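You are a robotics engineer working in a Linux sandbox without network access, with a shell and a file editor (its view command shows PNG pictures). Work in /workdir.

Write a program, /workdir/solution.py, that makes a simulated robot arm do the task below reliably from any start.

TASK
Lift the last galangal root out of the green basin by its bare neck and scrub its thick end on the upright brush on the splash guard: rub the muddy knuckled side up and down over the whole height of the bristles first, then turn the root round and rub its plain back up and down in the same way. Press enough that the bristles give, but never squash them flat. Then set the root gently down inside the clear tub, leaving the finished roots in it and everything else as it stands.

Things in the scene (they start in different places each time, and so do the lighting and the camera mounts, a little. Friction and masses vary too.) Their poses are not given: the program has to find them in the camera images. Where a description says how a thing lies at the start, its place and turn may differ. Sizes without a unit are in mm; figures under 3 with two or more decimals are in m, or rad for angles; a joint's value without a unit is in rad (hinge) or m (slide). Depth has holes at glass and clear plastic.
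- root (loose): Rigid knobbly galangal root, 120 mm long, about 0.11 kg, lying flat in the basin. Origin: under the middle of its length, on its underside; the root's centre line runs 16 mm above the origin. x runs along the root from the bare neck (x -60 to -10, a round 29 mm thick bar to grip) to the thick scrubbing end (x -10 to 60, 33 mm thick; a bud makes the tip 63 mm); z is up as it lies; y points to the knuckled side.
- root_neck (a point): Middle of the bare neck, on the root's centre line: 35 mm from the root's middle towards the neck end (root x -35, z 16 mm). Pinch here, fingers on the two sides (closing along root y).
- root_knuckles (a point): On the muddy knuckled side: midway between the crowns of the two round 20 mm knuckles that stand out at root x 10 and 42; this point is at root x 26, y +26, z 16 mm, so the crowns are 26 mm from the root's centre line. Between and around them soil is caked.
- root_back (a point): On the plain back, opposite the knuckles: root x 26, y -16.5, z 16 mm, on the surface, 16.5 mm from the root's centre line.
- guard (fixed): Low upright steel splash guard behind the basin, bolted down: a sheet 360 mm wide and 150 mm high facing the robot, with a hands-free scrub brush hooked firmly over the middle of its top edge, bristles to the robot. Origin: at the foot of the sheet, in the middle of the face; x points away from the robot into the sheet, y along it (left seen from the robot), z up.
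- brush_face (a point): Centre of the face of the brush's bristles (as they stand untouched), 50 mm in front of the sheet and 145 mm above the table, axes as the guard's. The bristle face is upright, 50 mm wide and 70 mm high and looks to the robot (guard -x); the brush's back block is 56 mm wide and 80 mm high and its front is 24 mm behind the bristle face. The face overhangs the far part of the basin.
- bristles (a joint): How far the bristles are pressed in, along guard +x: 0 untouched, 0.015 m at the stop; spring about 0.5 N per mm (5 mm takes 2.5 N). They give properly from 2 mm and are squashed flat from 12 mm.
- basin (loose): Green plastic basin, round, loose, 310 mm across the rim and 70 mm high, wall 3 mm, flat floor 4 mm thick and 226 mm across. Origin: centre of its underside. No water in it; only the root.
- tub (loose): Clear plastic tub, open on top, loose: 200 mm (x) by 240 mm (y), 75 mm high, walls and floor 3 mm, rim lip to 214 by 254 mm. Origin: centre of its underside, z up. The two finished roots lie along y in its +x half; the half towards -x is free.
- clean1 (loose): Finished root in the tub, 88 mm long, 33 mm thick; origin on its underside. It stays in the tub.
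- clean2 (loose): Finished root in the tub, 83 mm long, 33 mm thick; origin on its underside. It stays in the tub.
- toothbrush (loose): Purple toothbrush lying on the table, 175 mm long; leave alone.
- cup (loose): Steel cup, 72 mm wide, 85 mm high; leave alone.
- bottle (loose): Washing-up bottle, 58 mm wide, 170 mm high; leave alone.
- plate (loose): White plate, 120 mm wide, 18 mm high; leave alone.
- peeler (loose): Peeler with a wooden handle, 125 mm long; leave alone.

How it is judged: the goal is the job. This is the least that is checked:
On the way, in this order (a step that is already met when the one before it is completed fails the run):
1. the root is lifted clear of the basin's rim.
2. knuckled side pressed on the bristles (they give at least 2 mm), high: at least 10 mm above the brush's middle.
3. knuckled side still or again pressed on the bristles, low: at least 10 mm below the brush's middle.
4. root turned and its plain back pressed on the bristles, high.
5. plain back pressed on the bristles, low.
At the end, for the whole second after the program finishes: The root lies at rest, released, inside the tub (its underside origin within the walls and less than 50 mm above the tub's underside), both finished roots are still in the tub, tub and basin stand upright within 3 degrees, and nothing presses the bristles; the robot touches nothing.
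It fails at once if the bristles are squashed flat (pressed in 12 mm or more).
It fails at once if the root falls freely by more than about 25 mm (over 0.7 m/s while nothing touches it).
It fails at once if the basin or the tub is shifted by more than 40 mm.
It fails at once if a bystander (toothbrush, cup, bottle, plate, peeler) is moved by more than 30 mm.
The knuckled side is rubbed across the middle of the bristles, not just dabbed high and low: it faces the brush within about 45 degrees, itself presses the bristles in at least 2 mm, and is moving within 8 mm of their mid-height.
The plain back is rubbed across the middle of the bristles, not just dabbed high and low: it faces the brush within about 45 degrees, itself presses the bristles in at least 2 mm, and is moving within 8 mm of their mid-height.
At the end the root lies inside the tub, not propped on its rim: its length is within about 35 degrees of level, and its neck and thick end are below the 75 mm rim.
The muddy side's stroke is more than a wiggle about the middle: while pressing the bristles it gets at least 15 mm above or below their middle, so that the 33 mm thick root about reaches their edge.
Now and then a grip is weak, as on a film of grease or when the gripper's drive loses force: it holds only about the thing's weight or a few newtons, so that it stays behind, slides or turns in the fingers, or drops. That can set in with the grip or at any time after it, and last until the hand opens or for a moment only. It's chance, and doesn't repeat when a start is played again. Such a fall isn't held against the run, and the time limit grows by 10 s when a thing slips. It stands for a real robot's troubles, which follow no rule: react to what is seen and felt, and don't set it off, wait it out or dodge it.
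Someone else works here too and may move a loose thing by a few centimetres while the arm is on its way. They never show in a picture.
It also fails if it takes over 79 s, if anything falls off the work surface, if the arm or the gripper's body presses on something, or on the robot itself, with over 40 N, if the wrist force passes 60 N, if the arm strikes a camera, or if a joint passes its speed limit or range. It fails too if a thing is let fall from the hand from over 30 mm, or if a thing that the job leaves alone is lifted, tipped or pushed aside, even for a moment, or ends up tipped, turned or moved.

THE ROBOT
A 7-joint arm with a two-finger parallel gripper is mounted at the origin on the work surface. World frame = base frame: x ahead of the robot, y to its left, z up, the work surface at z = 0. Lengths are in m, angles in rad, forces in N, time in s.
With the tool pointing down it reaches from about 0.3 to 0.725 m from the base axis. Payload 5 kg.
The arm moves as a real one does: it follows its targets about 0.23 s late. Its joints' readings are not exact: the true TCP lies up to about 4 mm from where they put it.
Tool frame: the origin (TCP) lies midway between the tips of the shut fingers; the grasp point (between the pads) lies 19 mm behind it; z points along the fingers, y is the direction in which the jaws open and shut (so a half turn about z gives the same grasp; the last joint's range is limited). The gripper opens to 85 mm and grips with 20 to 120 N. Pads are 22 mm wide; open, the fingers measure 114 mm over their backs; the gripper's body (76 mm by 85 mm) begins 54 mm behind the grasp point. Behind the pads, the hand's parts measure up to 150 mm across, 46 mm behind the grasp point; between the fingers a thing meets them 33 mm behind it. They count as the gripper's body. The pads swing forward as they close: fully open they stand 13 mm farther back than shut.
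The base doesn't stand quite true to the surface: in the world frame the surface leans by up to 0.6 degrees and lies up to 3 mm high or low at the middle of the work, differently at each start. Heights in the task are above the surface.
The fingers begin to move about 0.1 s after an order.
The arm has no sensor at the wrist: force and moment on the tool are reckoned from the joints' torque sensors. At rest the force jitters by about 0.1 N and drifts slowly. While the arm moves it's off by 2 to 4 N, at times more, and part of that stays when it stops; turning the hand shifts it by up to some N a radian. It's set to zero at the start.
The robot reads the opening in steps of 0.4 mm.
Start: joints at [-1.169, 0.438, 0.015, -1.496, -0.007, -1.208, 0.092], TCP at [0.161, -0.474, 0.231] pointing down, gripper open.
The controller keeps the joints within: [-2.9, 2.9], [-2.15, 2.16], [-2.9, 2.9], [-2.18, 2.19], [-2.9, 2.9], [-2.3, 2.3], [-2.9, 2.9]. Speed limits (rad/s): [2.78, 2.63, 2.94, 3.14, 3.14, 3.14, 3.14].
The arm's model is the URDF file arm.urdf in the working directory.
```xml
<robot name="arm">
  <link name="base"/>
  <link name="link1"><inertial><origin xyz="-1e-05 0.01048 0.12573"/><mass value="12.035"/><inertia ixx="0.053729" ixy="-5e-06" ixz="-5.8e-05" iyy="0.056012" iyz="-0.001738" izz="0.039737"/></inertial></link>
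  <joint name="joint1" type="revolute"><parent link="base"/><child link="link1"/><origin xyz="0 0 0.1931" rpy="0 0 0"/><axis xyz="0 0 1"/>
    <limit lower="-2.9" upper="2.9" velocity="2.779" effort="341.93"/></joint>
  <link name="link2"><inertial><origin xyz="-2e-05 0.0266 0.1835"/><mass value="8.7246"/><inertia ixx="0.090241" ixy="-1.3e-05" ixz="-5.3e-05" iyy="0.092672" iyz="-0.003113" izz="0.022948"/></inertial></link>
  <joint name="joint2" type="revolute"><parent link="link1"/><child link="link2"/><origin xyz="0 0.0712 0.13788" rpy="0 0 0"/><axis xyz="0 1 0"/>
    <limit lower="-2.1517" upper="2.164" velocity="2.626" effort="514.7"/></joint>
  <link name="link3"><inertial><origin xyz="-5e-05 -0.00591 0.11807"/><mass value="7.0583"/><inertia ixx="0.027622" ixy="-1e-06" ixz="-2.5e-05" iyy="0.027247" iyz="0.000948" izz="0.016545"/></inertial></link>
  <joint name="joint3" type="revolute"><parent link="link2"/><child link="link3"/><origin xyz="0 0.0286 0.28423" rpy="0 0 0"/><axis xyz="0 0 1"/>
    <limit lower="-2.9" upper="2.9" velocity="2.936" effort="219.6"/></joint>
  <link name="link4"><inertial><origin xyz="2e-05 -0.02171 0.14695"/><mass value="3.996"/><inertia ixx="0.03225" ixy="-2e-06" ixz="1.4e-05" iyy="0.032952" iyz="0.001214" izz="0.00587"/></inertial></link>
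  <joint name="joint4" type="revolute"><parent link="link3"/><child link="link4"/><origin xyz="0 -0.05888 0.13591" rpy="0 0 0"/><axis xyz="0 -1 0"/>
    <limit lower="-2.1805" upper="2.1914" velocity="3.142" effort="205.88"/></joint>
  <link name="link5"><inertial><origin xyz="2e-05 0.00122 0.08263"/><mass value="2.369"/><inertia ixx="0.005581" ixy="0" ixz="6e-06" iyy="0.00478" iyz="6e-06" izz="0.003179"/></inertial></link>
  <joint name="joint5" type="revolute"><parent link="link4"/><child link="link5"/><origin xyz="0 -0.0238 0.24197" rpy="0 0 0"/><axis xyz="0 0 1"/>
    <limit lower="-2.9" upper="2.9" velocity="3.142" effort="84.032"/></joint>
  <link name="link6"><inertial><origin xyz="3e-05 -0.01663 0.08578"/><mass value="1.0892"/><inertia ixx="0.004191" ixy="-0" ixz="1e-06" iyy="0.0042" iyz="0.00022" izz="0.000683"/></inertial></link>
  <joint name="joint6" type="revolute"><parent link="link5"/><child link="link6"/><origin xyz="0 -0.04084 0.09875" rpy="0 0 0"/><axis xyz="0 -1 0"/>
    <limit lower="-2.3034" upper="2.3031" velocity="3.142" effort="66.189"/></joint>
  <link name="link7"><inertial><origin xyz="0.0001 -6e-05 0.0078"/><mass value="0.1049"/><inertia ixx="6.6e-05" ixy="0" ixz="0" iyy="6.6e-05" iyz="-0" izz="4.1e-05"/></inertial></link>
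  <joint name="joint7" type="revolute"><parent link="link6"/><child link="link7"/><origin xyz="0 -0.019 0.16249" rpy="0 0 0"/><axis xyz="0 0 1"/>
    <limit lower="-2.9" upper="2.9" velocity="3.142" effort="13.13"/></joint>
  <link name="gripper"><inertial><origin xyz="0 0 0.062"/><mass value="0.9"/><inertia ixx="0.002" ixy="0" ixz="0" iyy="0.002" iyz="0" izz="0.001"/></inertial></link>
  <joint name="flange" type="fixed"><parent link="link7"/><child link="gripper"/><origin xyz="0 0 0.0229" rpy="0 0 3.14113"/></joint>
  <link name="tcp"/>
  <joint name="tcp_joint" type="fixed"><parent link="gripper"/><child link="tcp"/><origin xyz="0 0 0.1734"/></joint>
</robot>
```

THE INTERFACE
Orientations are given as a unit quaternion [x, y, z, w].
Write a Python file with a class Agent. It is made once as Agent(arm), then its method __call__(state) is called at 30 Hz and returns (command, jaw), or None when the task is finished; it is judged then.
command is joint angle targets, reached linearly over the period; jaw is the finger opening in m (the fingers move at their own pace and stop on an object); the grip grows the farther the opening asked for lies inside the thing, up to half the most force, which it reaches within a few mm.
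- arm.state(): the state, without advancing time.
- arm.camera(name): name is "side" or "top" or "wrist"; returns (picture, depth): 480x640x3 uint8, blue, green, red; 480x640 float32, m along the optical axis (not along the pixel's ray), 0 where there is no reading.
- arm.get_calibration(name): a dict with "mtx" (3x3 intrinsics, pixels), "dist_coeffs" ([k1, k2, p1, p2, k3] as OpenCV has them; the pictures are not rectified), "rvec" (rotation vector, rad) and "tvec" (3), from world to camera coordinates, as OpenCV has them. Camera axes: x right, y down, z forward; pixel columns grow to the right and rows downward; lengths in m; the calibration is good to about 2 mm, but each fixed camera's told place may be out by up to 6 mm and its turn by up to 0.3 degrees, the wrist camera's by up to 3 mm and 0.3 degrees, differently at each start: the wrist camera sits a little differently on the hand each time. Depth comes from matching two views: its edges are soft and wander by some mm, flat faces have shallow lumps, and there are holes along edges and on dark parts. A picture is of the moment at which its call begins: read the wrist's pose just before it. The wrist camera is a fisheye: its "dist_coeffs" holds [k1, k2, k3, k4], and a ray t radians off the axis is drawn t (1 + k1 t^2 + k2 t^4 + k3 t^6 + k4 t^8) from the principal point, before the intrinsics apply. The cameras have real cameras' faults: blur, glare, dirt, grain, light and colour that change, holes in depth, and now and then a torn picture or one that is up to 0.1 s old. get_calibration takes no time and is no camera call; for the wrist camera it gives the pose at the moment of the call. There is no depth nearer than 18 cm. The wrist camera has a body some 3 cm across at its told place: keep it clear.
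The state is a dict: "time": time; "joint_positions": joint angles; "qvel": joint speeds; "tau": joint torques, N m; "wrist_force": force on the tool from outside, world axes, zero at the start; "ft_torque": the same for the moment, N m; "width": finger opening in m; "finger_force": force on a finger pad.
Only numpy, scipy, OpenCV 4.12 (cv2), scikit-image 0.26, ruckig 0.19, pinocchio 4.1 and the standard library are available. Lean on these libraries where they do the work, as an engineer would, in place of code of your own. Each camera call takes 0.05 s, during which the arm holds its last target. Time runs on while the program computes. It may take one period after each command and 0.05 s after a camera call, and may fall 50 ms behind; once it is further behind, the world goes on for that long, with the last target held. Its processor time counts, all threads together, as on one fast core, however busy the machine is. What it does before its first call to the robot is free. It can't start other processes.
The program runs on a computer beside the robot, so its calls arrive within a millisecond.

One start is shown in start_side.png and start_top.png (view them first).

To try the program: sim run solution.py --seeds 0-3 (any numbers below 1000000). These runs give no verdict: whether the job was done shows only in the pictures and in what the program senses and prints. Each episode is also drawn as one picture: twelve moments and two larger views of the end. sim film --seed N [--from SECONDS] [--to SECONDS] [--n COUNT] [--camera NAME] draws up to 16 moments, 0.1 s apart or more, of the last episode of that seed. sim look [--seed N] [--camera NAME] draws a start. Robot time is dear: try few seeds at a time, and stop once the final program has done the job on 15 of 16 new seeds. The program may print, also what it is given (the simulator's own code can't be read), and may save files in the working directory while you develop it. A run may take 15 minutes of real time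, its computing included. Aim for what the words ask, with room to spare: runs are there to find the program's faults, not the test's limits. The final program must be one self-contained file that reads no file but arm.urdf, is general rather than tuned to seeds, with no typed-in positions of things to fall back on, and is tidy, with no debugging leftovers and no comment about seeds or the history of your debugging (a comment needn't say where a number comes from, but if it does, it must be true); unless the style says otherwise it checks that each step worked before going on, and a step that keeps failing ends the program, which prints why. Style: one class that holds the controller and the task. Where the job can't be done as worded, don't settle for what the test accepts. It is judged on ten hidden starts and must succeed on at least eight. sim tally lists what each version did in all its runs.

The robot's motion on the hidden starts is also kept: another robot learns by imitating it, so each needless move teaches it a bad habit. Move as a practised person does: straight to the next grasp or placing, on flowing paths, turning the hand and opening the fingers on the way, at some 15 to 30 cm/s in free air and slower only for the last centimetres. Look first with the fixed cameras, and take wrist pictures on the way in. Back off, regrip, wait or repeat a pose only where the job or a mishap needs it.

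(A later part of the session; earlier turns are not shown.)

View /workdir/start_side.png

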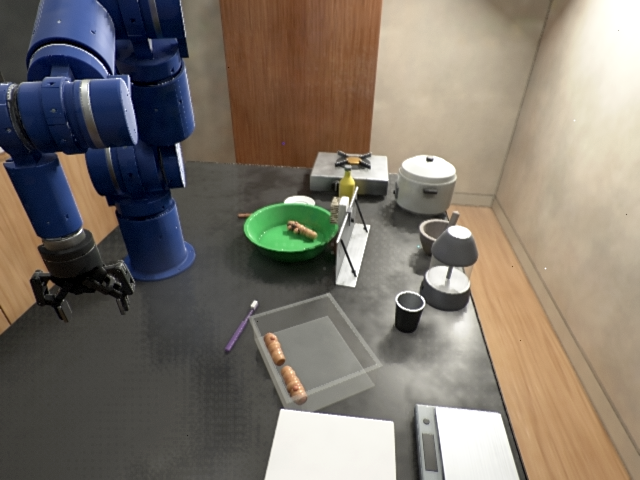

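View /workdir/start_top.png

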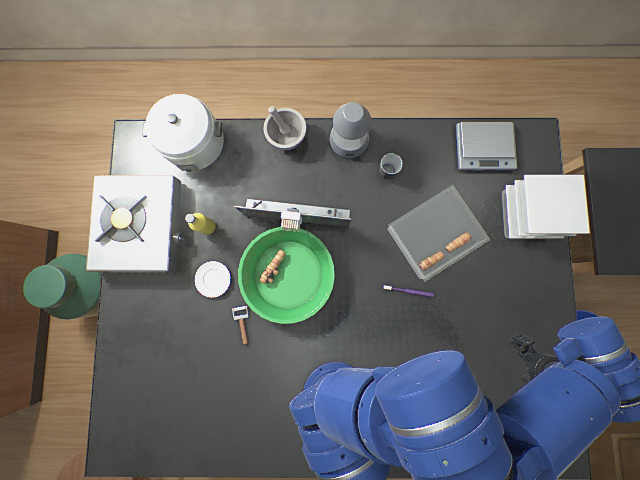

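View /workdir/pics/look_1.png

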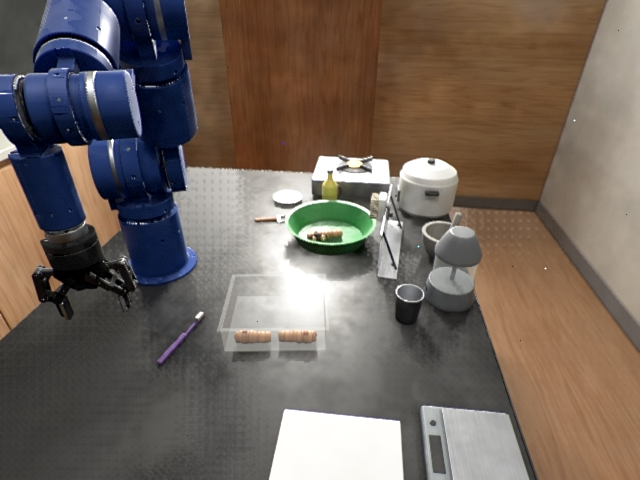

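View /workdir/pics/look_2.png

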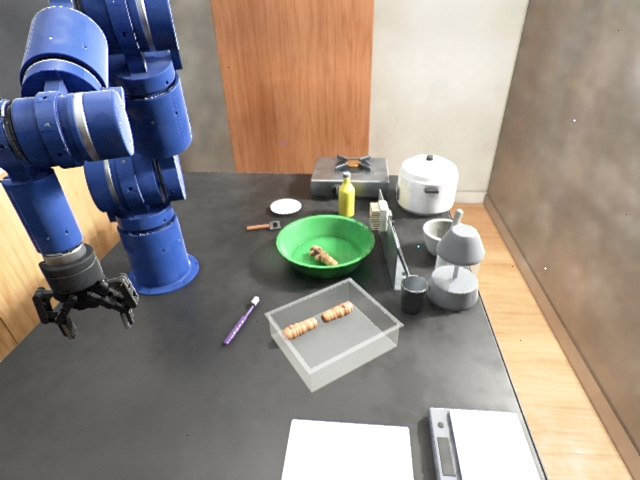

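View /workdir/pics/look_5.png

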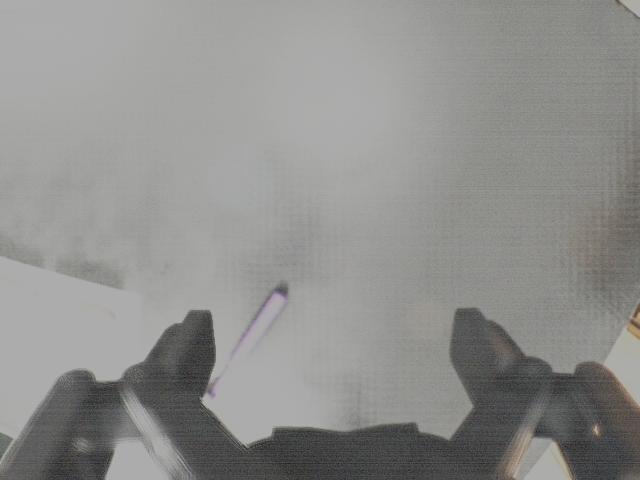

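```bash
cd /workdir; mkdir -p dev data; cat > dev/grab.py <<'E'
import numpy as np, pickle, time, os
class Agent:
    def __init__(s, arm): s.arm=arm
    def __call__(s, st):
        d={'state':st}
        for n in ('top','side','wrist'):
            d[n]=[s.arm.camera(n) for _ in range(3 if n!='wrist' else 1)]
            d[n+'_cal']=s.arm.get_calibration(n)
        k=len([f for f in os.listdir('data') if f.startswith('g')])
        name='data/g_%d.pkl'%int(time.time()*1000)
        pickle.dump(d,open(name,'wb')); print(name)
        return None
E
time sim run dev/grab.py --seeds 0-11; ls data
```

```text
seed 0: ran (1.65 s)
  peaks (forces smoothed over 0.04 s; joint_speed as a share of its limit): {'wrist_N': 0.04, 'joint_speed': 0.0}
  printed:
    data/g_1799213363055.pkl
seed 1: ran (1.65 s)
  peaks (forces smoothed over 0.04 s; joint_speed as a share of its limit): {'wrist_N': 0.03, 'joint_speed': 0.0}
  printed:
    data/g_1799213363170.pkl
seed 2: ran (1.65 s)
  peaks (forces smoothed over 0.04 s; joint_speed as a share of its limit): {'wrist_N': 0.03, 'joint_speed': 0.0}
  printed:
    data/g_1799213363075.pkl
seed 3: ran (1.65 s)
  peaks (forces smoothed over 0.04 s; joint_speed as a share of its limit): {'wrist_N': 0.03, 'joint_speed': 0.0}
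  printed:
    data/g_1799213363021.pkl
seed 4: ran (1.65 s)
  peaks (forces smoothed over 0.04 s; joint_speed as a share of its limit): {'wrist_N': 0.02, 'joint_speed': 0.0}
  printed:
    data/g_1799213370295.pkl
seed 5: ran (1.65 s)
  peaks (forces smoothed over 0.04 s; joint_speed as a share of its limit): {'wrist_N': 0.03, 'joint_speed': 0.0}
  printed:
    data/g_1799213370804.pkl
seed 6: ran (1.65 s)
  peaks (forces smoothed over 0.04 s; joint_speed as a share of its limit): {'wrist_N': 0.04, 'joint_speed': 0.0}
  printed:
    data/g_1799213370475.pkl
seed 7: ran (1.65 s)
  peaks (forces smoothed over 0.04 s; joint_speed as a share of its limit): {'wrist_N': 0.03, 'joint_speed': 0.0}
  printed:
    data/g_1799213370635.pkl
seed 8: ran (1.65 s)
  peaks (forces smoothed over 0.04 s; joint_speed as a share of its limit): {'wrist_N': 0.05, 'joint_speed': 0.0}
  printed:
    data/g_1799213377806.pkl
seed 9: ran (1.65 s)
  peaks (forces smoothed over 0.04 s; joint_speed as a share of its limit): {'wrist_N': 0.02, 'joint_speed': 0.0}
  printed:
    data/g_1799213377252.pkl
seed 10: ran (1.65 s)
  peaks (forces smoothed over 0.04 s; joint_speed as a share of its limit): {'wrist_N': 0.05, 'joint_speed': 0.0}
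  printed:
    data/g_1799213377744.pkl
seed 11: ran (1.65 s)
  peaks (forces smoothed over 0.04 s; joint_speed as a share of its limit): {'wrist_N': 0.02, 'joint_speed': 0.0}
  printed:
    data/g_1799213377738.pkl
12 run
g_1799213363021.pkl
g_1799213363055.pkl
g_1799213363075.pkl
g_1799213363170.pkl
g_1799213370295.pkl
g_1799213370475.pkl
g_1799213370635.pkl
g_1799213370804.pkl
g_1799213377252.pkl
g_1799213377738.pkl
g_1799213377744.pkl
g_1799213377806.pkl

real	0m21.162s
user	0m0.021s
sys	0m0.008s
```

```bash
cd /workdir/data; i=0; for n in 363055 363170 363075 363021 370295 370804 370475 370635 377806 377252 377744 377738; do mv g_1799213$n.pkl s$i.pkl; i=$((i+1)); done; cd ..; cat > dev/v.py <<'E'
import pickle,cv2,numpy as np
np.set_printoptions(precision=4,suppress=True)
D=[pickle.load(open(f'data/s{i}.pkl','rb')) for i in range(12)]
d=D[0]; print(d['state'])
for k in (0,1):
  for n in ('top','side','wrist'):
    c=D[k][n+'_cal']; R=cv2.Rodrigues(np.array(c['rvec']))[0]; print(n,c,-R.T@np.array(c['tvec']),R,sep='\n')
t=[cv2.resize(d['top'][0][0][120:380,170:540],None,fx=1.4,fy=1.4) for d in D]
cv2.imwrite('pics/a.png',np.vstack([np.hstack(t[i:i+3]) for i in range(0,12,3)]))
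def cd(z,a,b): 
    o=cv2.applyColorMap(np.clip((z-a)/(b-a)*255,0,255).astype(np.uint8),cv2.COLORMAP_TURBO); o[z==0]=0; return o
cv2.imwrite('pics/b.png',np.vstack([np.hstack([d['top'][0][0],cd(d['top'][0][1],1.1,1.5)]),np.hstack([d['side'][0][0],cd(d['side'][0][1],.5,1.6)]),np.hstack([d['wrist'][0][0],cd(d['wrist'][0][1],.1,.6)])]))
E
python dev/v.py
```

View /workdir/pics/a.png

View /workdir/pics/b.png

```text
{'time': 0.0, 'joint_positions': array([-1.1687,  0.4381,  0.0151, -1.4968, -0.0067, -1.208 ,  0.0917]), 'qvel': array([-0.0025, -0.0011, -0.0021, -0.0001,  0.0014,  0.0038,  0.0003]), 'tau': array([ -0.2448, -70.6649,  -3.4158,  26.1651,  -1.1102,   0.0189,
         0.0596]), 'wrist_force': array([0., 0., 0.]), 'ft_torque': array([-0.0037, -0.0024, -0.0056]), 'finger_force': 0.0, 'width': 0.085409}
top
{'mtx': array([[366.35,   0.  , 321.98],
       [  0.  , 366.46, 233.03],
       [  0.  ,   0.  ,   1.  ]]), 'dist_coeffs': array([-0.0326,  0.0369, -0.0002, -0.0002, -0.0128]), 'rvec': array([ 2.1426, -2.1589,  0.1405]), 'tvec': array([0.0216, 0.5193, 1.1833])}
[0.3572 0.0145 1.242 ]
[[-0.0073 -1.     -0.0036]
 [-0.9911  0.0077 -0.1332]
 [ 0.1332  0.0026 -0.9911]]
side
{'mtx': array([[392.7 ,   0.  , 324.58],
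       [  0.  , 392.06, 242.39],
       [  0.  ,   0.  ,   1.  ]]), 'dist_coeffs': array([-0.054 ,  0.0604, -0.0001,  0.0004, -0.0197]), 'rvec': array([ 2.1237,  0.1188, -0.0542]), 'tvec': array([-0.5109,  0.0723,  1.2243])}
[ 0.6089 -0.9422  0.7117]
[[ 0.9942  0.1068  0.0086]
 [ 0.0636 -0.5238 -0.8495]
 [-0.0862  0.8451 -0.5276]]
wrist
{'mtx': array([[419.3,   0. , 319.5],
       [  0. , 419. , 239.5],
       [  0. ,   0. ,   1. ]]), 'dist_coeffs': array([-0.012,  0.   ,  0.   ,  0.   ]), 'rvec': array([-0.499 ,  3.0257,  0.4245]), 'tvec': array([0.0029, 0.4453, 0.5162])}
[ 0.186  -0.539   0.3737]
[[-0.947  -0.3212  0.0005]
 [-0.3087  0.9105  0.2753]
 [-0.0889  0.2605 -0.9614]]
top
{'mtx': array([[366.35,   0.  , 321.98],
       [  0.  , 366.46, 233.03],
       [  0.  ,   0.  ,   1.  ]]), 'dist_coeffs': array([-0.0326,  0.0369, -0.0002, -0.0002, -0.0128]), 'rvec': array([ 2.1292, -2.1727,  0.1433]), 'tvec': array([0.0433, 0.5152, 1.2032])}
[0.3499 0.0326 1.2616]
[[-0.02   -0.9998 -0.0029]
 [-0.9908  0.0202 -0.1341]
 [ 0.1341  0.0002 -0.991 ]]
side
{'mtx': array([[392.7 ,   0.  , 324.58],
       [  0.  , 392.06, 242.39],
       [  0.  ,   0.  ,   1.  ]]), 'dist_coeffs': array([-0.054 ,  0.0604, -0.0001,  0.0004, -0.0197]), 'rvec': array([ 2.1455,  0.0756, -0.0858]), 'tvec': array([-0.5072,  0.0955,  1.2225])}
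[ 0.6144 -0.9235  0.7283]
[[ 0.9956  0.0878 -0.0322]
 [ 0.0209 -0.5442 -0.8387]
 [-0.0912  0.8344 -0.5436]]
wrist
{'mtx': array([[419.3,   0. , 319.5],
       [  0. , 419. , 239.5],
       [  0. ,   0. ,   1. ]]), 'dist_coeffs': array([-0.012,  0.   ,  0.   ,  0.   ]), 'rvec': array([-0.499 ,  3.0257,  0.4245]), 'tvec': array([0.0029, 0.4453, 0.5162])}
[ 0.186  -0.539   0.3737]
[[-0.947  -0.3212  0.0005]
 [-0.3086  0.9105  0.2753]
 [-0.0889  0.2605 -0.9614]]
```

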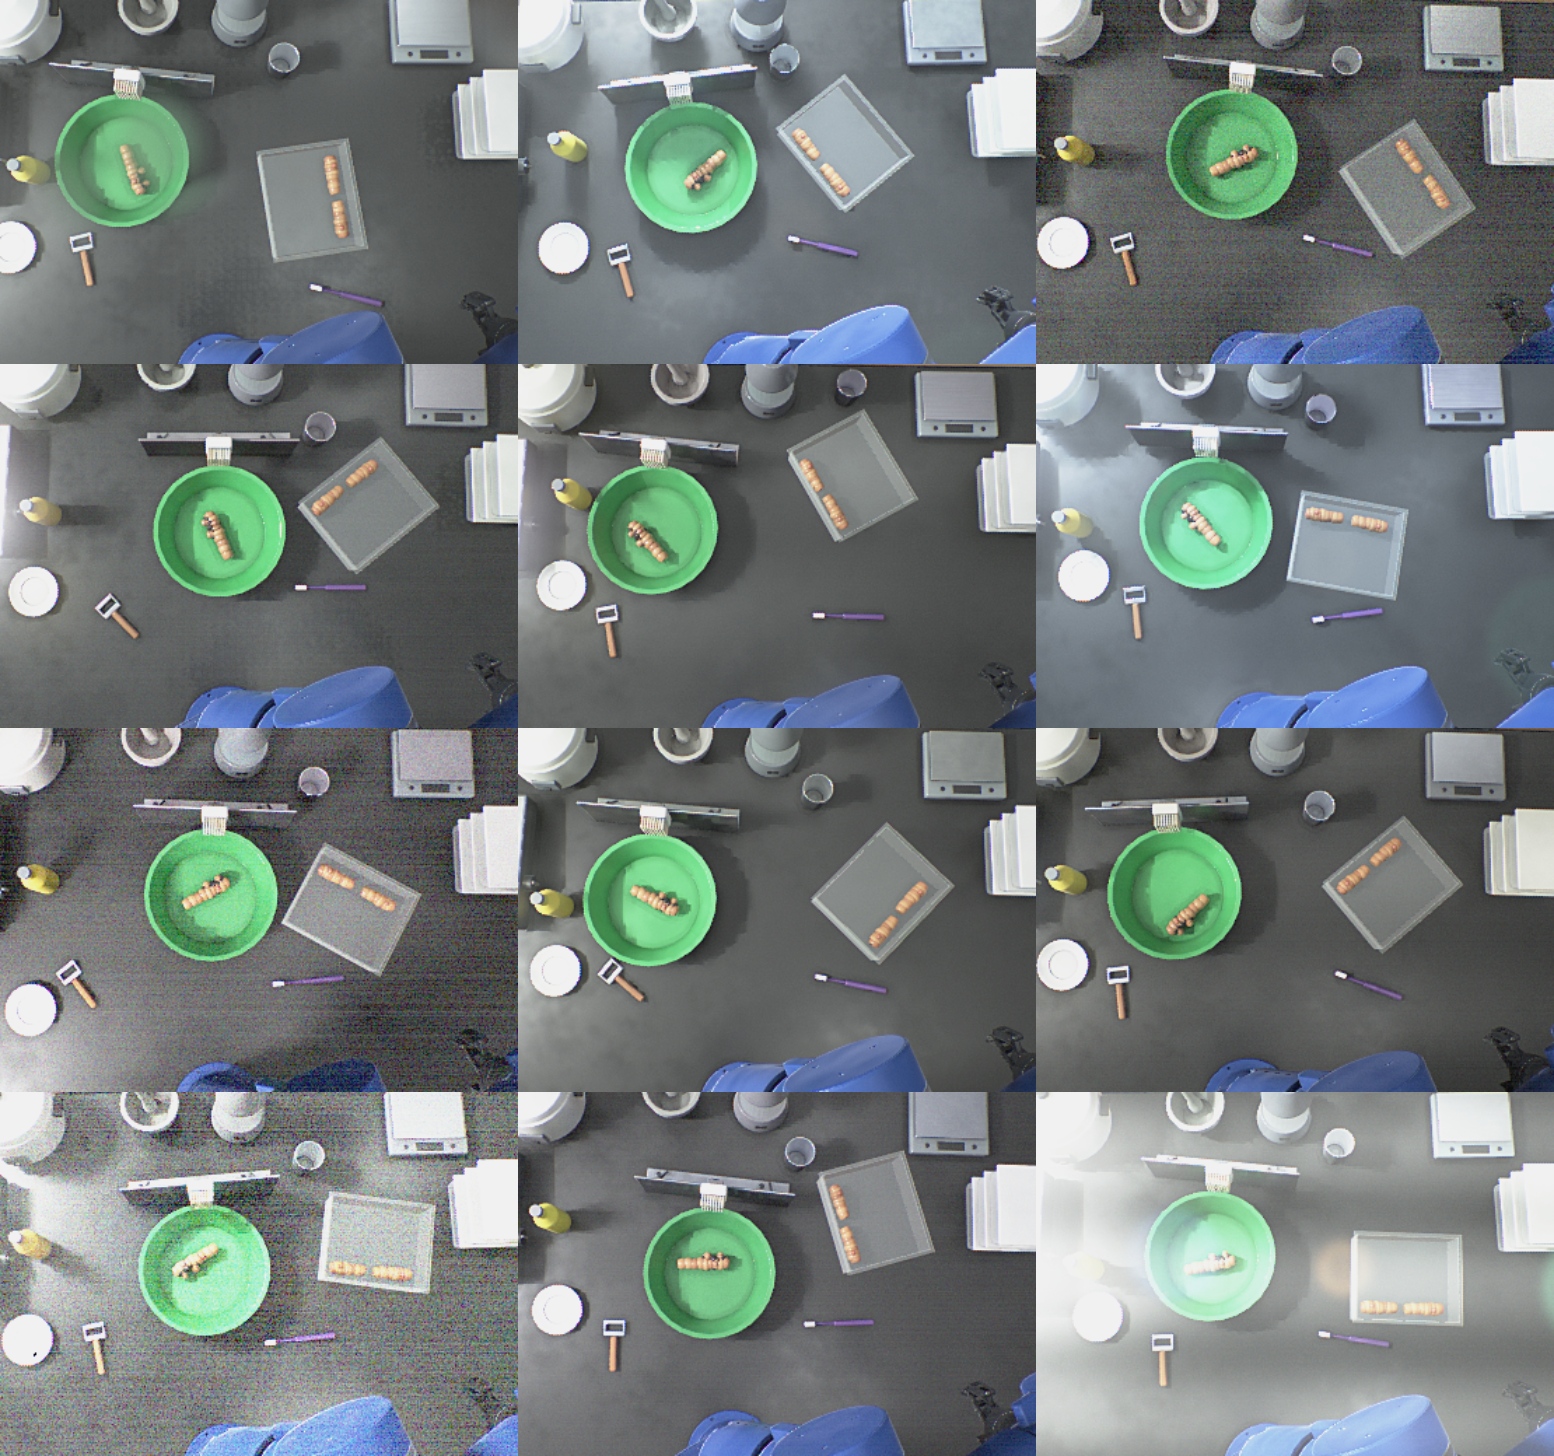

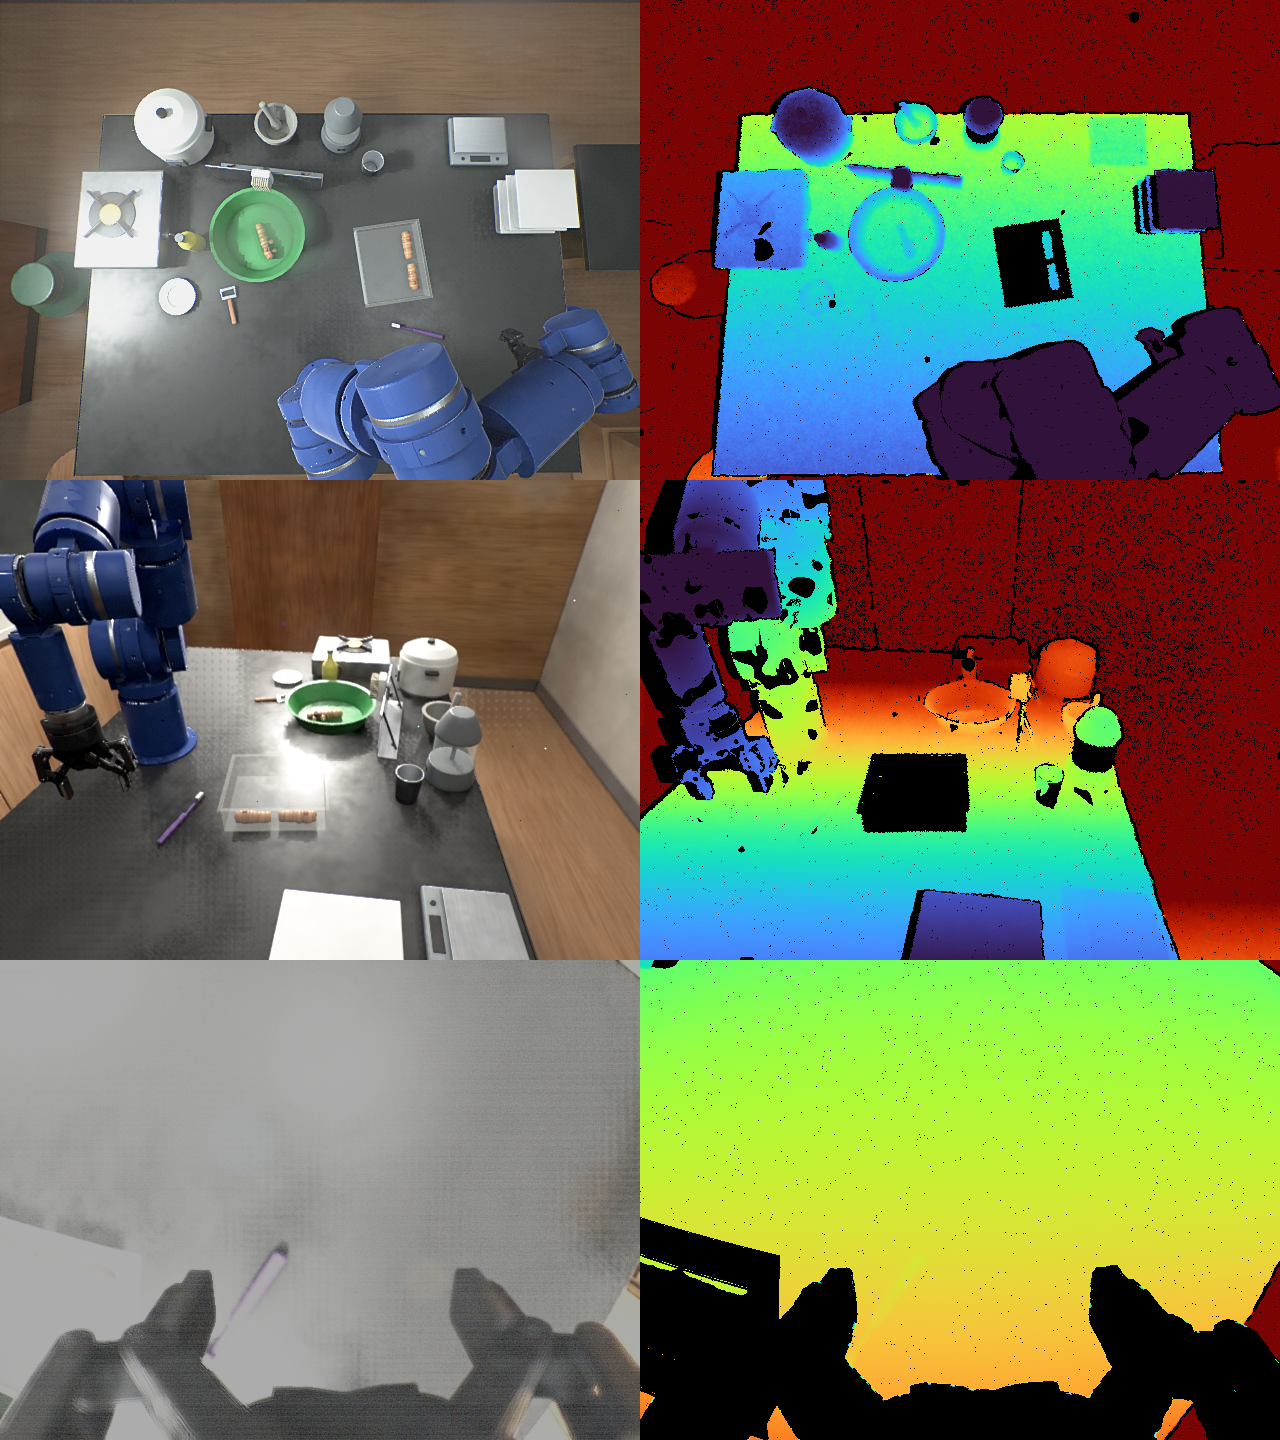

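```bash
cd /workdir; cat > dev/v2.py <<'E'
import pickle,cv2,numpy as np,time
import pinocchio as pin
np.set_printoptions(precision=4,suppress=True)
D=[pickle.load(open(f'data/s{i}.pkl','rb')) for i in range(12)]
m=pin.buildModelFromUrdf('arm.urdf'); dd=m.createData()
for d in D[:4]:
    pin.framesForwardKinematics(m,dd,d['state']['joint_positions']); T=dd.oMf[m.getFrameId('tcp')].homogeneous
    c=d['wrist_cal']; C=np.eye(4); C[:3,:3]=cv2.Rodrigues(c['rvec'])[0]; C[:3,3]=c['tvec']
    print(np.linalg.inv(T)@np.linalg.inv(C))
print(T)
def cd(z,a,b): 
    o=cv2.applyColorMap(np.clip((z-a)/(b-a)*255,0,255).astype(np.uint8),cv2.COLORMAP_TURBO); return o
rows=[]
for d in D:
    c=d['top_cal']; R=cv2.Rodrigues(c['rvec'])[0]; o=-R.T@c['tvec']
    u,v=np.meshgrid(np.arange(640.),np.arange(480.))
    r=cv2.undistortPoints(np.stack([u,v],-1).reshape(-1,1,2),c['mtx'],c['dist_coeffs']).reshape(480,640,2)
    r=np.dstack([r,np.ones((480,640))])@R
    im,z=d['top'][0]; P=o+r*z[...,None]
    ok=(z>0)&(abs(P[...,2])<.015)&(P[...,0]>.2)&(P[...,0]<.8)&(abs(P[...,1])<.5)
    A=np.c_[P[ok][:,:2]-[.5,0],np.ones(ok.sum())]; k=np.linalg.lstsq(A,P[ok][:,2],rcond=None)[0]; print(k,np.std(A@k-P[ok][:,2]), np.std((z-d['top'][1][1])[ok&(d['top'][1][1]>0)]))
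    g=im.astype(int); g=(g[...,1]-np.maximum(g[...,0],g[...,2])>25)&(abs(P[...,1])<.5)&(z>0); vv,uu=np.nonzero(g); cu,cv=int(np.median(uu)),int(np.median(vv))
    h=P[...,2]-(P[...,0]-.5)*k[0]-P[...,1]*k[1]-k[2]
    s=np.s_[cv-80:cv+50,cu-65:cu+65]
    H=cd(h,-.01,.07);H[h>.08]=cd(h,.08,.2)[h>.08]; H[z==0]=0
    rows.append(cv2.resize(np.hstack([im[s],H[s]]),None,fx=3,fy=3,interpolation=cv2.INTER_NEAREST))
sel=[0,2,4,9,11,7]
cv2.imwrite('pics/a.png',np.vstack([np.hstack([rows[j] for j in sel[i:i+2]]) for i in range(0,6,2)]))
E
python dev/v2.py
```

View /workdir/pics/a.png

```text
[[ 0.0001 -0.9617 -0.274   0.0704]
 [ 1.     -0.0001  0.0005 -0.0031]
 [-0.0005 -0.274   0.9617 -0.143 ]
 [ 0.      0.      0.      1.    ]]
[[ 0.0001 -0.9617 -0.274   0.0704]
 [ 1.     -0.0001  0.0005 -0.0031]
 [-0.0005 -0.274   0.9617 -0.143 ]
 [ 0.      0.      0.      1.    ]]
[[ 0.0001 -0.9617 -0.274   0.0704]
 [ 1.     -0.0001  0.0005 -0.0031]
 [-0.0005 -0.274   0.9617 -0.143 ]
 [ 0.      0.      0.      1.    ]]
[[ 0.0001 -0.9617 -0.274   0.0704]
 [ 1.     -0.0001  0.0005 -0.0031]
 [-0.0005 -0.274   0.9617 -0.143 ]
 [ 0.      0.      0.      1.    ]]
[[ 0.3211 -0.947  -0.0004  0.1604]
 [-0.947  -0.3211  0.0012 -0.4732]
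 [-0.0013 -0.     -1.      0.2308]
 [ 0.      0.      0.      1.    ]]
[-0.0003  0.0082  0.0043] 0.0036915423289287817 0.004804699
[-0.0087  0.0059 -0.0029] 0.004566190422927916 0.0049446495
[0.0054 0.0075 0.0034] 0.0039061717237008084 0.0049256426
[0.0088 0.0008 0.0007] 0.0042790830451872 0.0050005554
[-0.0078  0.0009 -0.    ] 0.004300756631428019 0.0050250664
[-0.0003  0.011  -0.0009] 0.0042227118776046145 0.0049756397
[-0.0067 -0.0025  0.0032] 0.003956166890934087 0.00489466
[0.0069 0.0089 0.003 ] 0.0038537513700447586 0.004851958
[-0.0038  0.0019  0.0005] 0.004196837163592576 0.0049635796
[-0.0049 -0.0027 -0.0041] 0.004607481925620759 0.0050131176
[-0.009   0.0078  0.0006] 0.00423399313740735 0.0050087157
[ 0.0005 -0.0022 -0.0008] 0.004343793452184426 0.005096535
```

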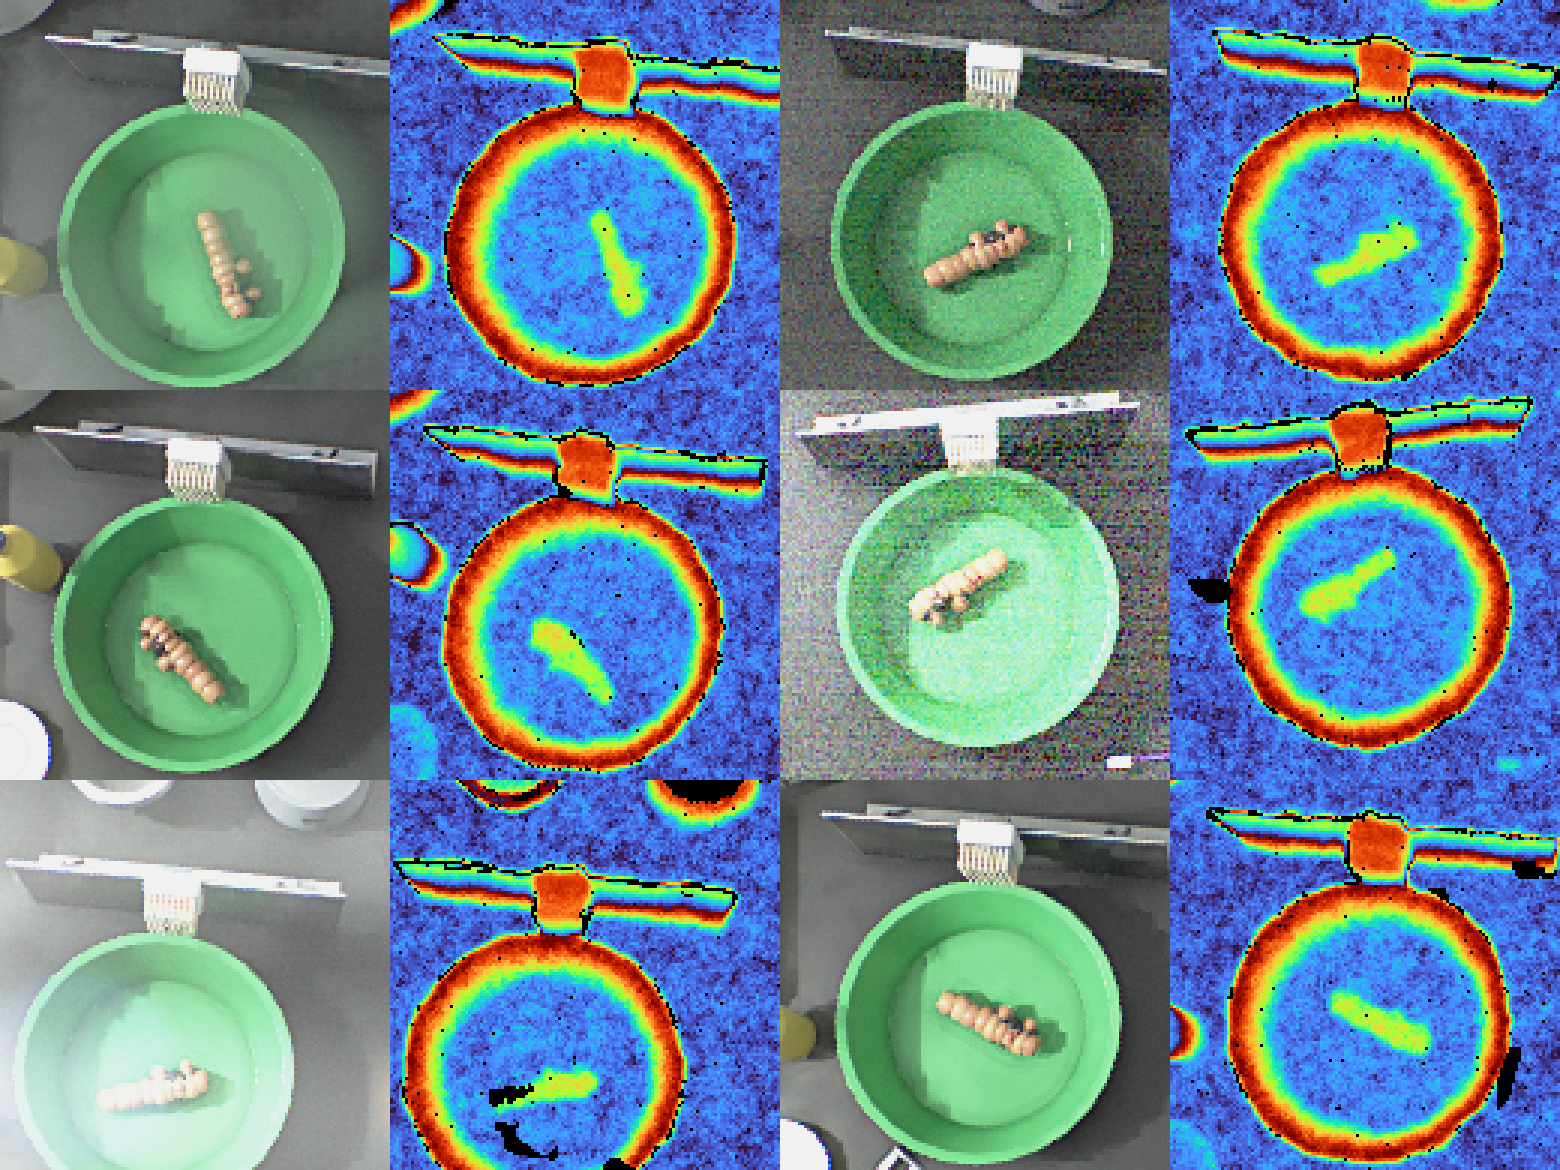

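```bash
cd /workdir; cat > dev/core.py <<'E'
import time
from types import SimpleNamespace as Record
import cv2, numpy as np, pinocchio as pin
from ruckig import InputParameter, Ruckig, Trajectory
from scipy.optimize import least_squares
from scipy.spatial.transform import Rotation
cv2.setNumThreads(1)
DT=1/30
FLIP=np.diag([1.,-1,-1])
def rotation(p): return Rotation.from_euler('ZYX',p[3:6]).as_matrix()
def wrap(a): return (a+np.pi)%(2*np.pi)-np.pi
def turn2(a): return np.array([[np.cos(a),-np.sin(a)],[np.sin(a),np.cos(a)]])
def mkview(name,pic,cal):
    R=cv2.Rodrigues(np.asarray(cal['rvec'],float))[0]
    return Record(name=name,image=pic[0],depth=pic[1],R=R.T,eye=-R.T@np.ravel(cal['tvec']),mtx=np.asarray(cal['mtx']),dist=np.asarray(cal['dist_coeffs']))
def plan_view(view,centre,half,res,axes=np.eye(3)):
    n=2*int(half/res)+1; mid=n//2
    eye=axes.T@(view.eye-centre)
    K=np.array([[-eye[2]/res,0,mid+eye[0]/res],[0,-eye[2]/res,mid+eye[1]/res],[0,0,1]])
    K=np.array([[eye[2]/res,0,mid+eye[0]/res],[0,-eye[2]/res,mid+eye[1]/res],[0,0,1]])
    lib=cv2.fisheye if view.name=='wrist' else cv2
    u,v=lib.initUndistortRectifyMap(view.mtx,view.dist,FLIP@axes.T@view.R,K,(n,n),cv2.CV_32FC1)
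    s=((np.arange(n)-mid)*res).astype(np.float32)
    grid=np.dstack([*np.meshgrid(s,s),np.zeros((n,n),np.float32)])@axes.T.astype(np.float32)+centre.astype(np.float32)
    ray=grid-view.eye.astype(np.float32); along=ray@view.R[:,2].astype(np.float32)
    seen=(u>0)&(u<639)&(v>0)&(v<479)&(along>0)
    depth=cv2.remap(view.depth,u,v,cv2.INTER_NEAREST)*seen
    return Record(image=cv2.remap(view.image,u,v,cv2.INTER_LINEAR),grid=grid,seen=seen,valid=depth>0,res=res,eye=view.eye,
       points=view.eye.astype(np.float32)+ray*(depth/np.maximum(along,1e-6))[...,None])
def fit_table(p):
    P=p.points[p.valid][::5]; P=P[abs(P[:,2])<.025]; A=np.c_[P[:,:2],np.ones(len(P))]; keep=np.ones(len(P),bool)
    for tol in (.01,.007,.006):
        k=np.linalg.lstsq(A[keep],P[keep,2],rcond=None)[0]; keep=abs(A@k-P[:,2])<tol
    return k
def level(p,k): p.height=np.where(p.valid,p.points[...,2]-p.points[...,:2]@k[:2]-k[2],np.nan)
def wall_radius(h): return .110+(h-.004)*.042/.066
def find_basin(p):
    r=np.hypot(*np.mgrid[-40:41,-40:41])*p.res
    ring=((r>.13)&(r<.152)).astype(np.float32); ring/=ring.sum(); disc=(r<.11).astype(np.float32); disc/=disc.sum()
    sc=cv2.filter2D(((p.height>.03)&(p.height<.08)).astype(np.float32),-1,ring-disc)
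    i=np.unravel_index(sc.argmax(),sc.shape)
    return fit_basin(p,p.grid[i][:2].astype(float)),sc.max()
def fit_basin(p,c):
    m=(p.height>.03)&(p.height<.06); P=p.points[m][:,:2]; want=wall_radius(p.height[m])
    m=abs(np.linalg.norm(P-c,axis=1)-want)<.03; P,want=P[m],want[m]
    return least_squares(lambda c:np.linalg.norm(P-c,axis=1)-want,c,loss='cauchy',f_scale=.004).x
def find_guard(p,basin):
    d=p.points[...,:2]-basin
    near=(np.linalg.norm(d,axis=2)<.33)&(d[...,0]>.05)
    P=p.points[near&(p.height>.08)&(p.height<.135)][:,:2]; best=(0,)
    for yaw in np.radians(np.arange(-40,41,1.)):
        n,e=np.histogram((P-basin)@turn2(yaw)[:,0],np.arange(.1,.3,.003)); n=np.convolve(n,np.ones(3),'same')
        best=max(best,(n.max(),yaw,e[n.argmax()]+.0015))
    _,yaw,off=best; L=(P-basin)@turn2(yaw); L=L[abs(L[:,0]-off)<.008]
    k=np.polyfit(L[:,1],L[:,0],1); foot=basin+turn2(yaw)@[k[1],0]; yaw-=np.arctan(k[0])
    T=(p.points[near&(p.height>.165)&(p.height<.2)][:,:2]-foot)@turn2(yaw); T=T[(T[:,0]>-.06)&(T[:,0]<.005)]
    y=np.median(T[:,1]); T=T[abs(T[:,1]-y)<.04]
    print('   guard n',best[0],len(T),'front',np.percentile(T[:,0],[2,50,98]),'ends',np.percentile(L[:,1],[1,99])-T[:,1].mean())
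    return np.r_[foot+turn2(yaw)@[-.05,T[:,1].mean()],yaw]
def root_outline(x,y):
    neck=np.hypot(x-np.clip(x,-.048,-.01),y)-.0145
    thick=np.hypot(x-np.clip(x,.003,.046),y)-.0165
    kn=np.hypot(abs(x-.026)-.016,y-.016)-.010
    return np.minimum(np.minimum(neck,thick),kn)
def evidence(p,basin):
    r=np.linalg.norm(p.points[...,:2]-basin,axis=2); inside=p.seen&(np.linalg.norm(p.grid[...,:2]-basin,axis=2)<.135)
    sup=.004+np.clip((r-.110)*.066/.042,0,.066)
    tall=np.nan_to_num(np.clip((p.height-sup-.014)/.008,-1,1)*(p.height<.1))
    a=cv2.GaussianBlur(cv2.cvtColor(p.image,cv2.COLOR_BGR2Lab)[...,1].astype(np.float32),(0,0),.002/p.res)
    lo,hi=np.percentile(a[inside],[50,98])
    red=np.clip((a-(lo+hi)/2)/(.35*(hi-lo)+1),-1,1)
    return np.where(inside,.65*red+.35*tall,0).astype(np.float32)
def find_root(p,e):
    k=int(.075/p.res); s=np.arange(-k,k+1)*p.res; X,Y=np.meshgrid(s,s); res=[]
    for yaw in np.radians(np.arange(0,360,10)):
        x,y=X*np.cos(yaw)+Y*np.sin(yaw),-X*np.sin(yaw)+Y*np.cos(yaw)
        d=root_outline(x,y); t=(np.clip(-d/.003,-1,1)*(d<.012)).astype(np.float32)
        sc=cv2.filter2D(e,-1,t/abs(t).sum(),borderType=cv2.BORDER_CONSTANT); i=np.unravel_index(sc.argmax(),sc.shape)
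        res.append((sc.max(),*p.grid[i][:2],yaw))
    res=np.array(res); b=res[:,0].argmax()
    print('   root',res[b],'rev',res[[(b+17)%36,(b+18)%36,(b+19)%36],0].max())
    return res[b,1:]
def tub_gap(pose,eye,pts):
    out=[]
    for z,hx,hy in ((0,.1,.12),(.025,.1,.12),(.05,.1,.12),(.075,.107,.127)):
        q=eye[:2]+(pts[:,:2]-eye[:2])*((z-eye[2])/(pts[:,2:]-eye[2]))
        out.append((abs((q-pose[:2])@turn2(pose[2]))-[hx,hy]).max(1))
    return np.min(out,0)
def find_tub(p):
    hole=cv2.morphologyEx((p.seen&~p.valid).astype(np.uint8),cv2.MORPH_CLOSE,np.ones((3,3)))
    cs=cv2.findContours(hole,cv2.RETR_EXTERNAL,cv2.CHAIN_APPROX_NONE)[0]; hole[:]=0; cv2.drawContours(hole,cs,-1,1,-1)
    hole=cv2.morphologyEx(hole,cv2.MORPH_OPEN,np.ones((7,7)))
    cs=cv2.findContours(hole,cv2.RETR_EXTERNAL,cv2.CHAIN_APPROX_NONE)[0]
    c=min(cs,key=lambda c:abs(cv2.contourArea(c)*p.res**2-.214*.254)); E=p.grid[c[:,0,1],c[:,0,0]]
    ctr,(w,h),a=cv2.minAreaRect(np.ascontiguousarray(E[:,:2])); 
    r=least_squares(lambda x:tub_gap(x,p.eye,E)-x[3],[*ctr,np.radians(a+90*(w>h)),0],loss='cauchy',f_scale=.004)
    L=(p.points[p.valid&(p.height>.015)&(p.height<.05)][:,:2]-r.x[:2])@turn2(r.x[2]); L=L[(abs(L)<[.09,.11]).all(1)]
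    print('   tub',r.x,np.std(r.fun),w,h,len(L),np.median(L[:,0]),np.percentile(abs(L[:,0]),2))
    return np.r_[r.x[:2],r.x[2]+np.pi*(np.median(L[:,0])<0)]
def survey(v):
    p=plan_view(v,np.array([.5,0,.06]),.65,.004); k=fit_table(p); level(p,k)
    b,s=find_basin(p); print('   basin',b,s); tub=find_tub(p)
    q=plan_view(v,np.r_[b+[.15,0],.12],.25,.003); level(q,k); g=find_guard(q,b)
    q=plan_view(v,np.r_[b,.02+k@[*b,1]],.15,.003); level(q,k); e=evidence(q,b); r=find_root(q,e)
    return Record(basin=b,guard=g,root=r,tub=tub,q=q,e=e,k=k)
E
cat > dev/t1.py <<'E'
import sys; sys.path.insert(0,'dev')
from core import *
import pickle
np.set_printoptions(precision=4,suppress=True)
out=[]
for i in range(12):
    d=pickle.load(open(f'data/s{i}.pkl','rb')); v=mkview('top',d['top'][0],d['top_cal']); t=time.time(); s=survey(v); print(i,s.guard,np.linalg.norm(s.root[:2]-s.basin),time.time()-t)
    q=plan_view(v,np.r_[s.basin,.02+s.k@[*s.basin,1]],.12,.001); L=(q.grid[...,:2]-s.root[:2])@turn2(s.root[2]); im=q.image.copy(); im[abs(root_outline(L[...,0],L[...,1]))<.0006]=(255,0,0); out.append(im)
cv2.imwrite('pics/a.png',np.vstack([np.hstack(out[i:i+4]) for i in range(0,12,4)]))
E
python dev/t1.py
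```

View /workdir/pics/a.png

```text
   basin [0.5131 0.2277] 0.9257369
   tub [ 0.4196 -0.2047  1.7057 -0.0002] 0.001860667571707727 0.2636094391345978 0.22514282166957855 290 -0.06674239009748487 0.05402678685130128
   guard n 443.0 321 front [-0.0508 -0.0273 -0.0007] ends [-0.1718  0.1796]
   root [0.8166 0.4951 0.2097 3.4907] rev 0.6723647713661194
0 [ 0.6464  0.2007 -0.1253] 0.025455841415574942 0.16173291206359863
   basin [0.4936 0.1276] 0.9454147
   tub [ 0.5446 -0.2343  2.2239 -0.0011] 0.0024535653067568873 0.26410070061683655 0.23643825948238373 284 0.06579303302897126 0.05091988920377296
   guard n 534.0 300 front [-0.0494 -0.0258 -0.001 ] ends [-0.1747  0.1783]
   root [0.8652 0.4936 0.0976 2.2689] rev 0.732928454875946
1 [0.6366 0.1438 0.1145] 0.029999995874429967 0.06621241569519043
   basin [0.5286 0.061 ] 0.9314948
   tub [ 0.4548 -0.3544  2.1521 -0.0008] 0.002392915656875127 0.2655290365219116 0.23669448494911194 302 -0.06507075616249539 0.050953765538251164
   guard n 545.0 285 front [-0.0467 -0.0255 -0.0002] ends [-0.1765  0.1775]
   root [0.8463 0.5166 0.055  5.236 ] rev 0.7215145230293274
2 [ 0.665   0.0415 -0.1013] 0.013416414489856792 0.06310629844665527
   basin [0.475  0.0287] 0.93990874
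   tub [ 0.544  -0.3187  0.689  -0.0008] 0.002178540730870943 0.22356827557086945 0.2762289345264435 284 0.06557426643204199 0.05087329678446936
   guard n 467.0 276 front [-0.0504 -0.0229 -0.0001] ends [-0.1777  0.1747]
   root [0.8282 0.469  0.0317 0.5236] rev 0.7029317021369934
3 [0.6192 0.0347 0.0187] 0.006708226493750651 0.06281137466430664
   basin [0.4999 0.2231] 0.92523175
   tub [ 0.6347 -0.2474  2.0718 -0.0006] 0.011786370044986475 0.31491973996162415 0.2336108386516571 266 0.07101294382184803 0.05516385218749298
   guard n 462.0 337 front [-0.0496 -0.0261  0.0004] ends [-0.1741  0.18  ]
   root [0.8121 0.4759 0.2411 0.6981] rev 0.6909488439559937
4 [ 0.6377  0.2103 -0.106 ] 0.02999998830103704 0.06459879875183105
   basin [0.5066 0.1202] 0.9520931
   tub [ 0.4484 -0.2052  2.9454 -0.0011] 0.0018642527399643667 0.2630101442337036 0.22232641279697418 276 -0.06410809440327225 0.05010930116983635
   guard n 494.0 249 front [-0.0538 -0.033   0.0007] ends [-0.1696  0.1814]
   root [0.8873 0.5066 0.1352 0.6981] rev 0.7398496270179749
5 [ 0.6508  0.109  -0.0534] 0.01499999437946732 0.06266617774963379
   basin [0.499  0.0224] 0.913989
   tub [ 0.4701 -0.3052  2.6572  0.0001] 0.0023150593790676253 0.26867052912712097 0.2256685197353363 292 -0.058435474363650625 0.045977032094432276
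   guard n 464.0 309 front [-0.0493 -0.0238 -0.    ] ends [-0.1792  0.1731]
   root [0.8973 0.508  0.0314 5.236 ] rev 0.7178842425346375
6 [ 0.6314  0.0174 -0.0222] 0.01272791115302539 0.061868906021118164
   basin [0.474  0.2293] 0.9453725
   tub [ 0.5062 -0.3067  0.8009 -0.0009] 0.0025805769029166926 0.22627416253089905 0.2715289890766144 276 -0.06541084070278193 0.04986746861912275
   guard n 454.0 333 front [-0.0507 -0.0284 -0.0029] ends [-0.1728  0.1767]
   root [0.8474 0.48   0.2263 4.1888] rev 0.7263787984848022
7 [ 0.6161  0.2125 -0.0604] 0.0067082119998196545 0.06266021728515625
   basin [0.4934 0.1841] 0.9257052
   tub [ 0.5276 -0.3269  0.7061 -0.0008] 0.002315205108708185 0.22517850995063782 0.2743060886859894 286 0.06423572123184057 0.05037161706509024
   guard n 460.0 288 front [-0.0499 -0.0253 -0.0021] ends [-0.1759  0.176 ]
   root [0.8121 0.4454 0.1571 2.4435] rev 0.6946828961372375
8 [0.6269 0.1949 0.0617] 0.05507268402641633 0.07017827033996582
   basin [0.4799 0.0473] 0.93240476
   tub [ 0.5333 -0.3656  2.9871 -0.0001] 0.0020771088798561587 0.27179083228111267 0.22728946805000305 283 0.06695777998925459 0.05113472242033166
   guard n 438.0 291 front [-0.0499 -0.0257 -0.003 ] ends [-0.1803  0.1714]
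   root [0.8644 0.5069 0.0713 2.0944] rev 0.6991370916366577
9 [0.618  0.0496 0.0719] 0.03612478595892311 0.061658382415771484
   basin [0.4384 0.0656] 0.9420597
   tub [ 0.5903 -0.3268  1.8625 -0.0008] 0.0020892859945369825 0.263210654258728 0.2356252819299698 270 0.06833945691801926 0.05113488237547544
   guard n 397.0 292 front [-0.0495 -0.0247 -0.0013] ends [-0.1735  0.1801]
   root [0.8505 0.4624 0.0836 4.7124] rev 0.7100657820701599
10 [ 0.5787  0.0588 -0.0868] 0.029999988896691015 0.06147193908691406
   basin [0.4985 0.1344] 0.9337301
   tub [ 0.4425 -0.3283  3.1015 -0.0001] 0.001933871669843813 0.26811936497688293 0.2227271944284439 267 0.0704294759297168 0.05520881229137057
   guard n 489.0 300 front [-0.049  -0.0261 -0.0019] ends [-0.1758  0.1761]
   root [0.7962 0.4805 0.1374 4.8869] rev 0.6263158917427063
11 [ 0.6418  0.1094 -0.1044] 0.018248286731043704 0.06164240837097168
```

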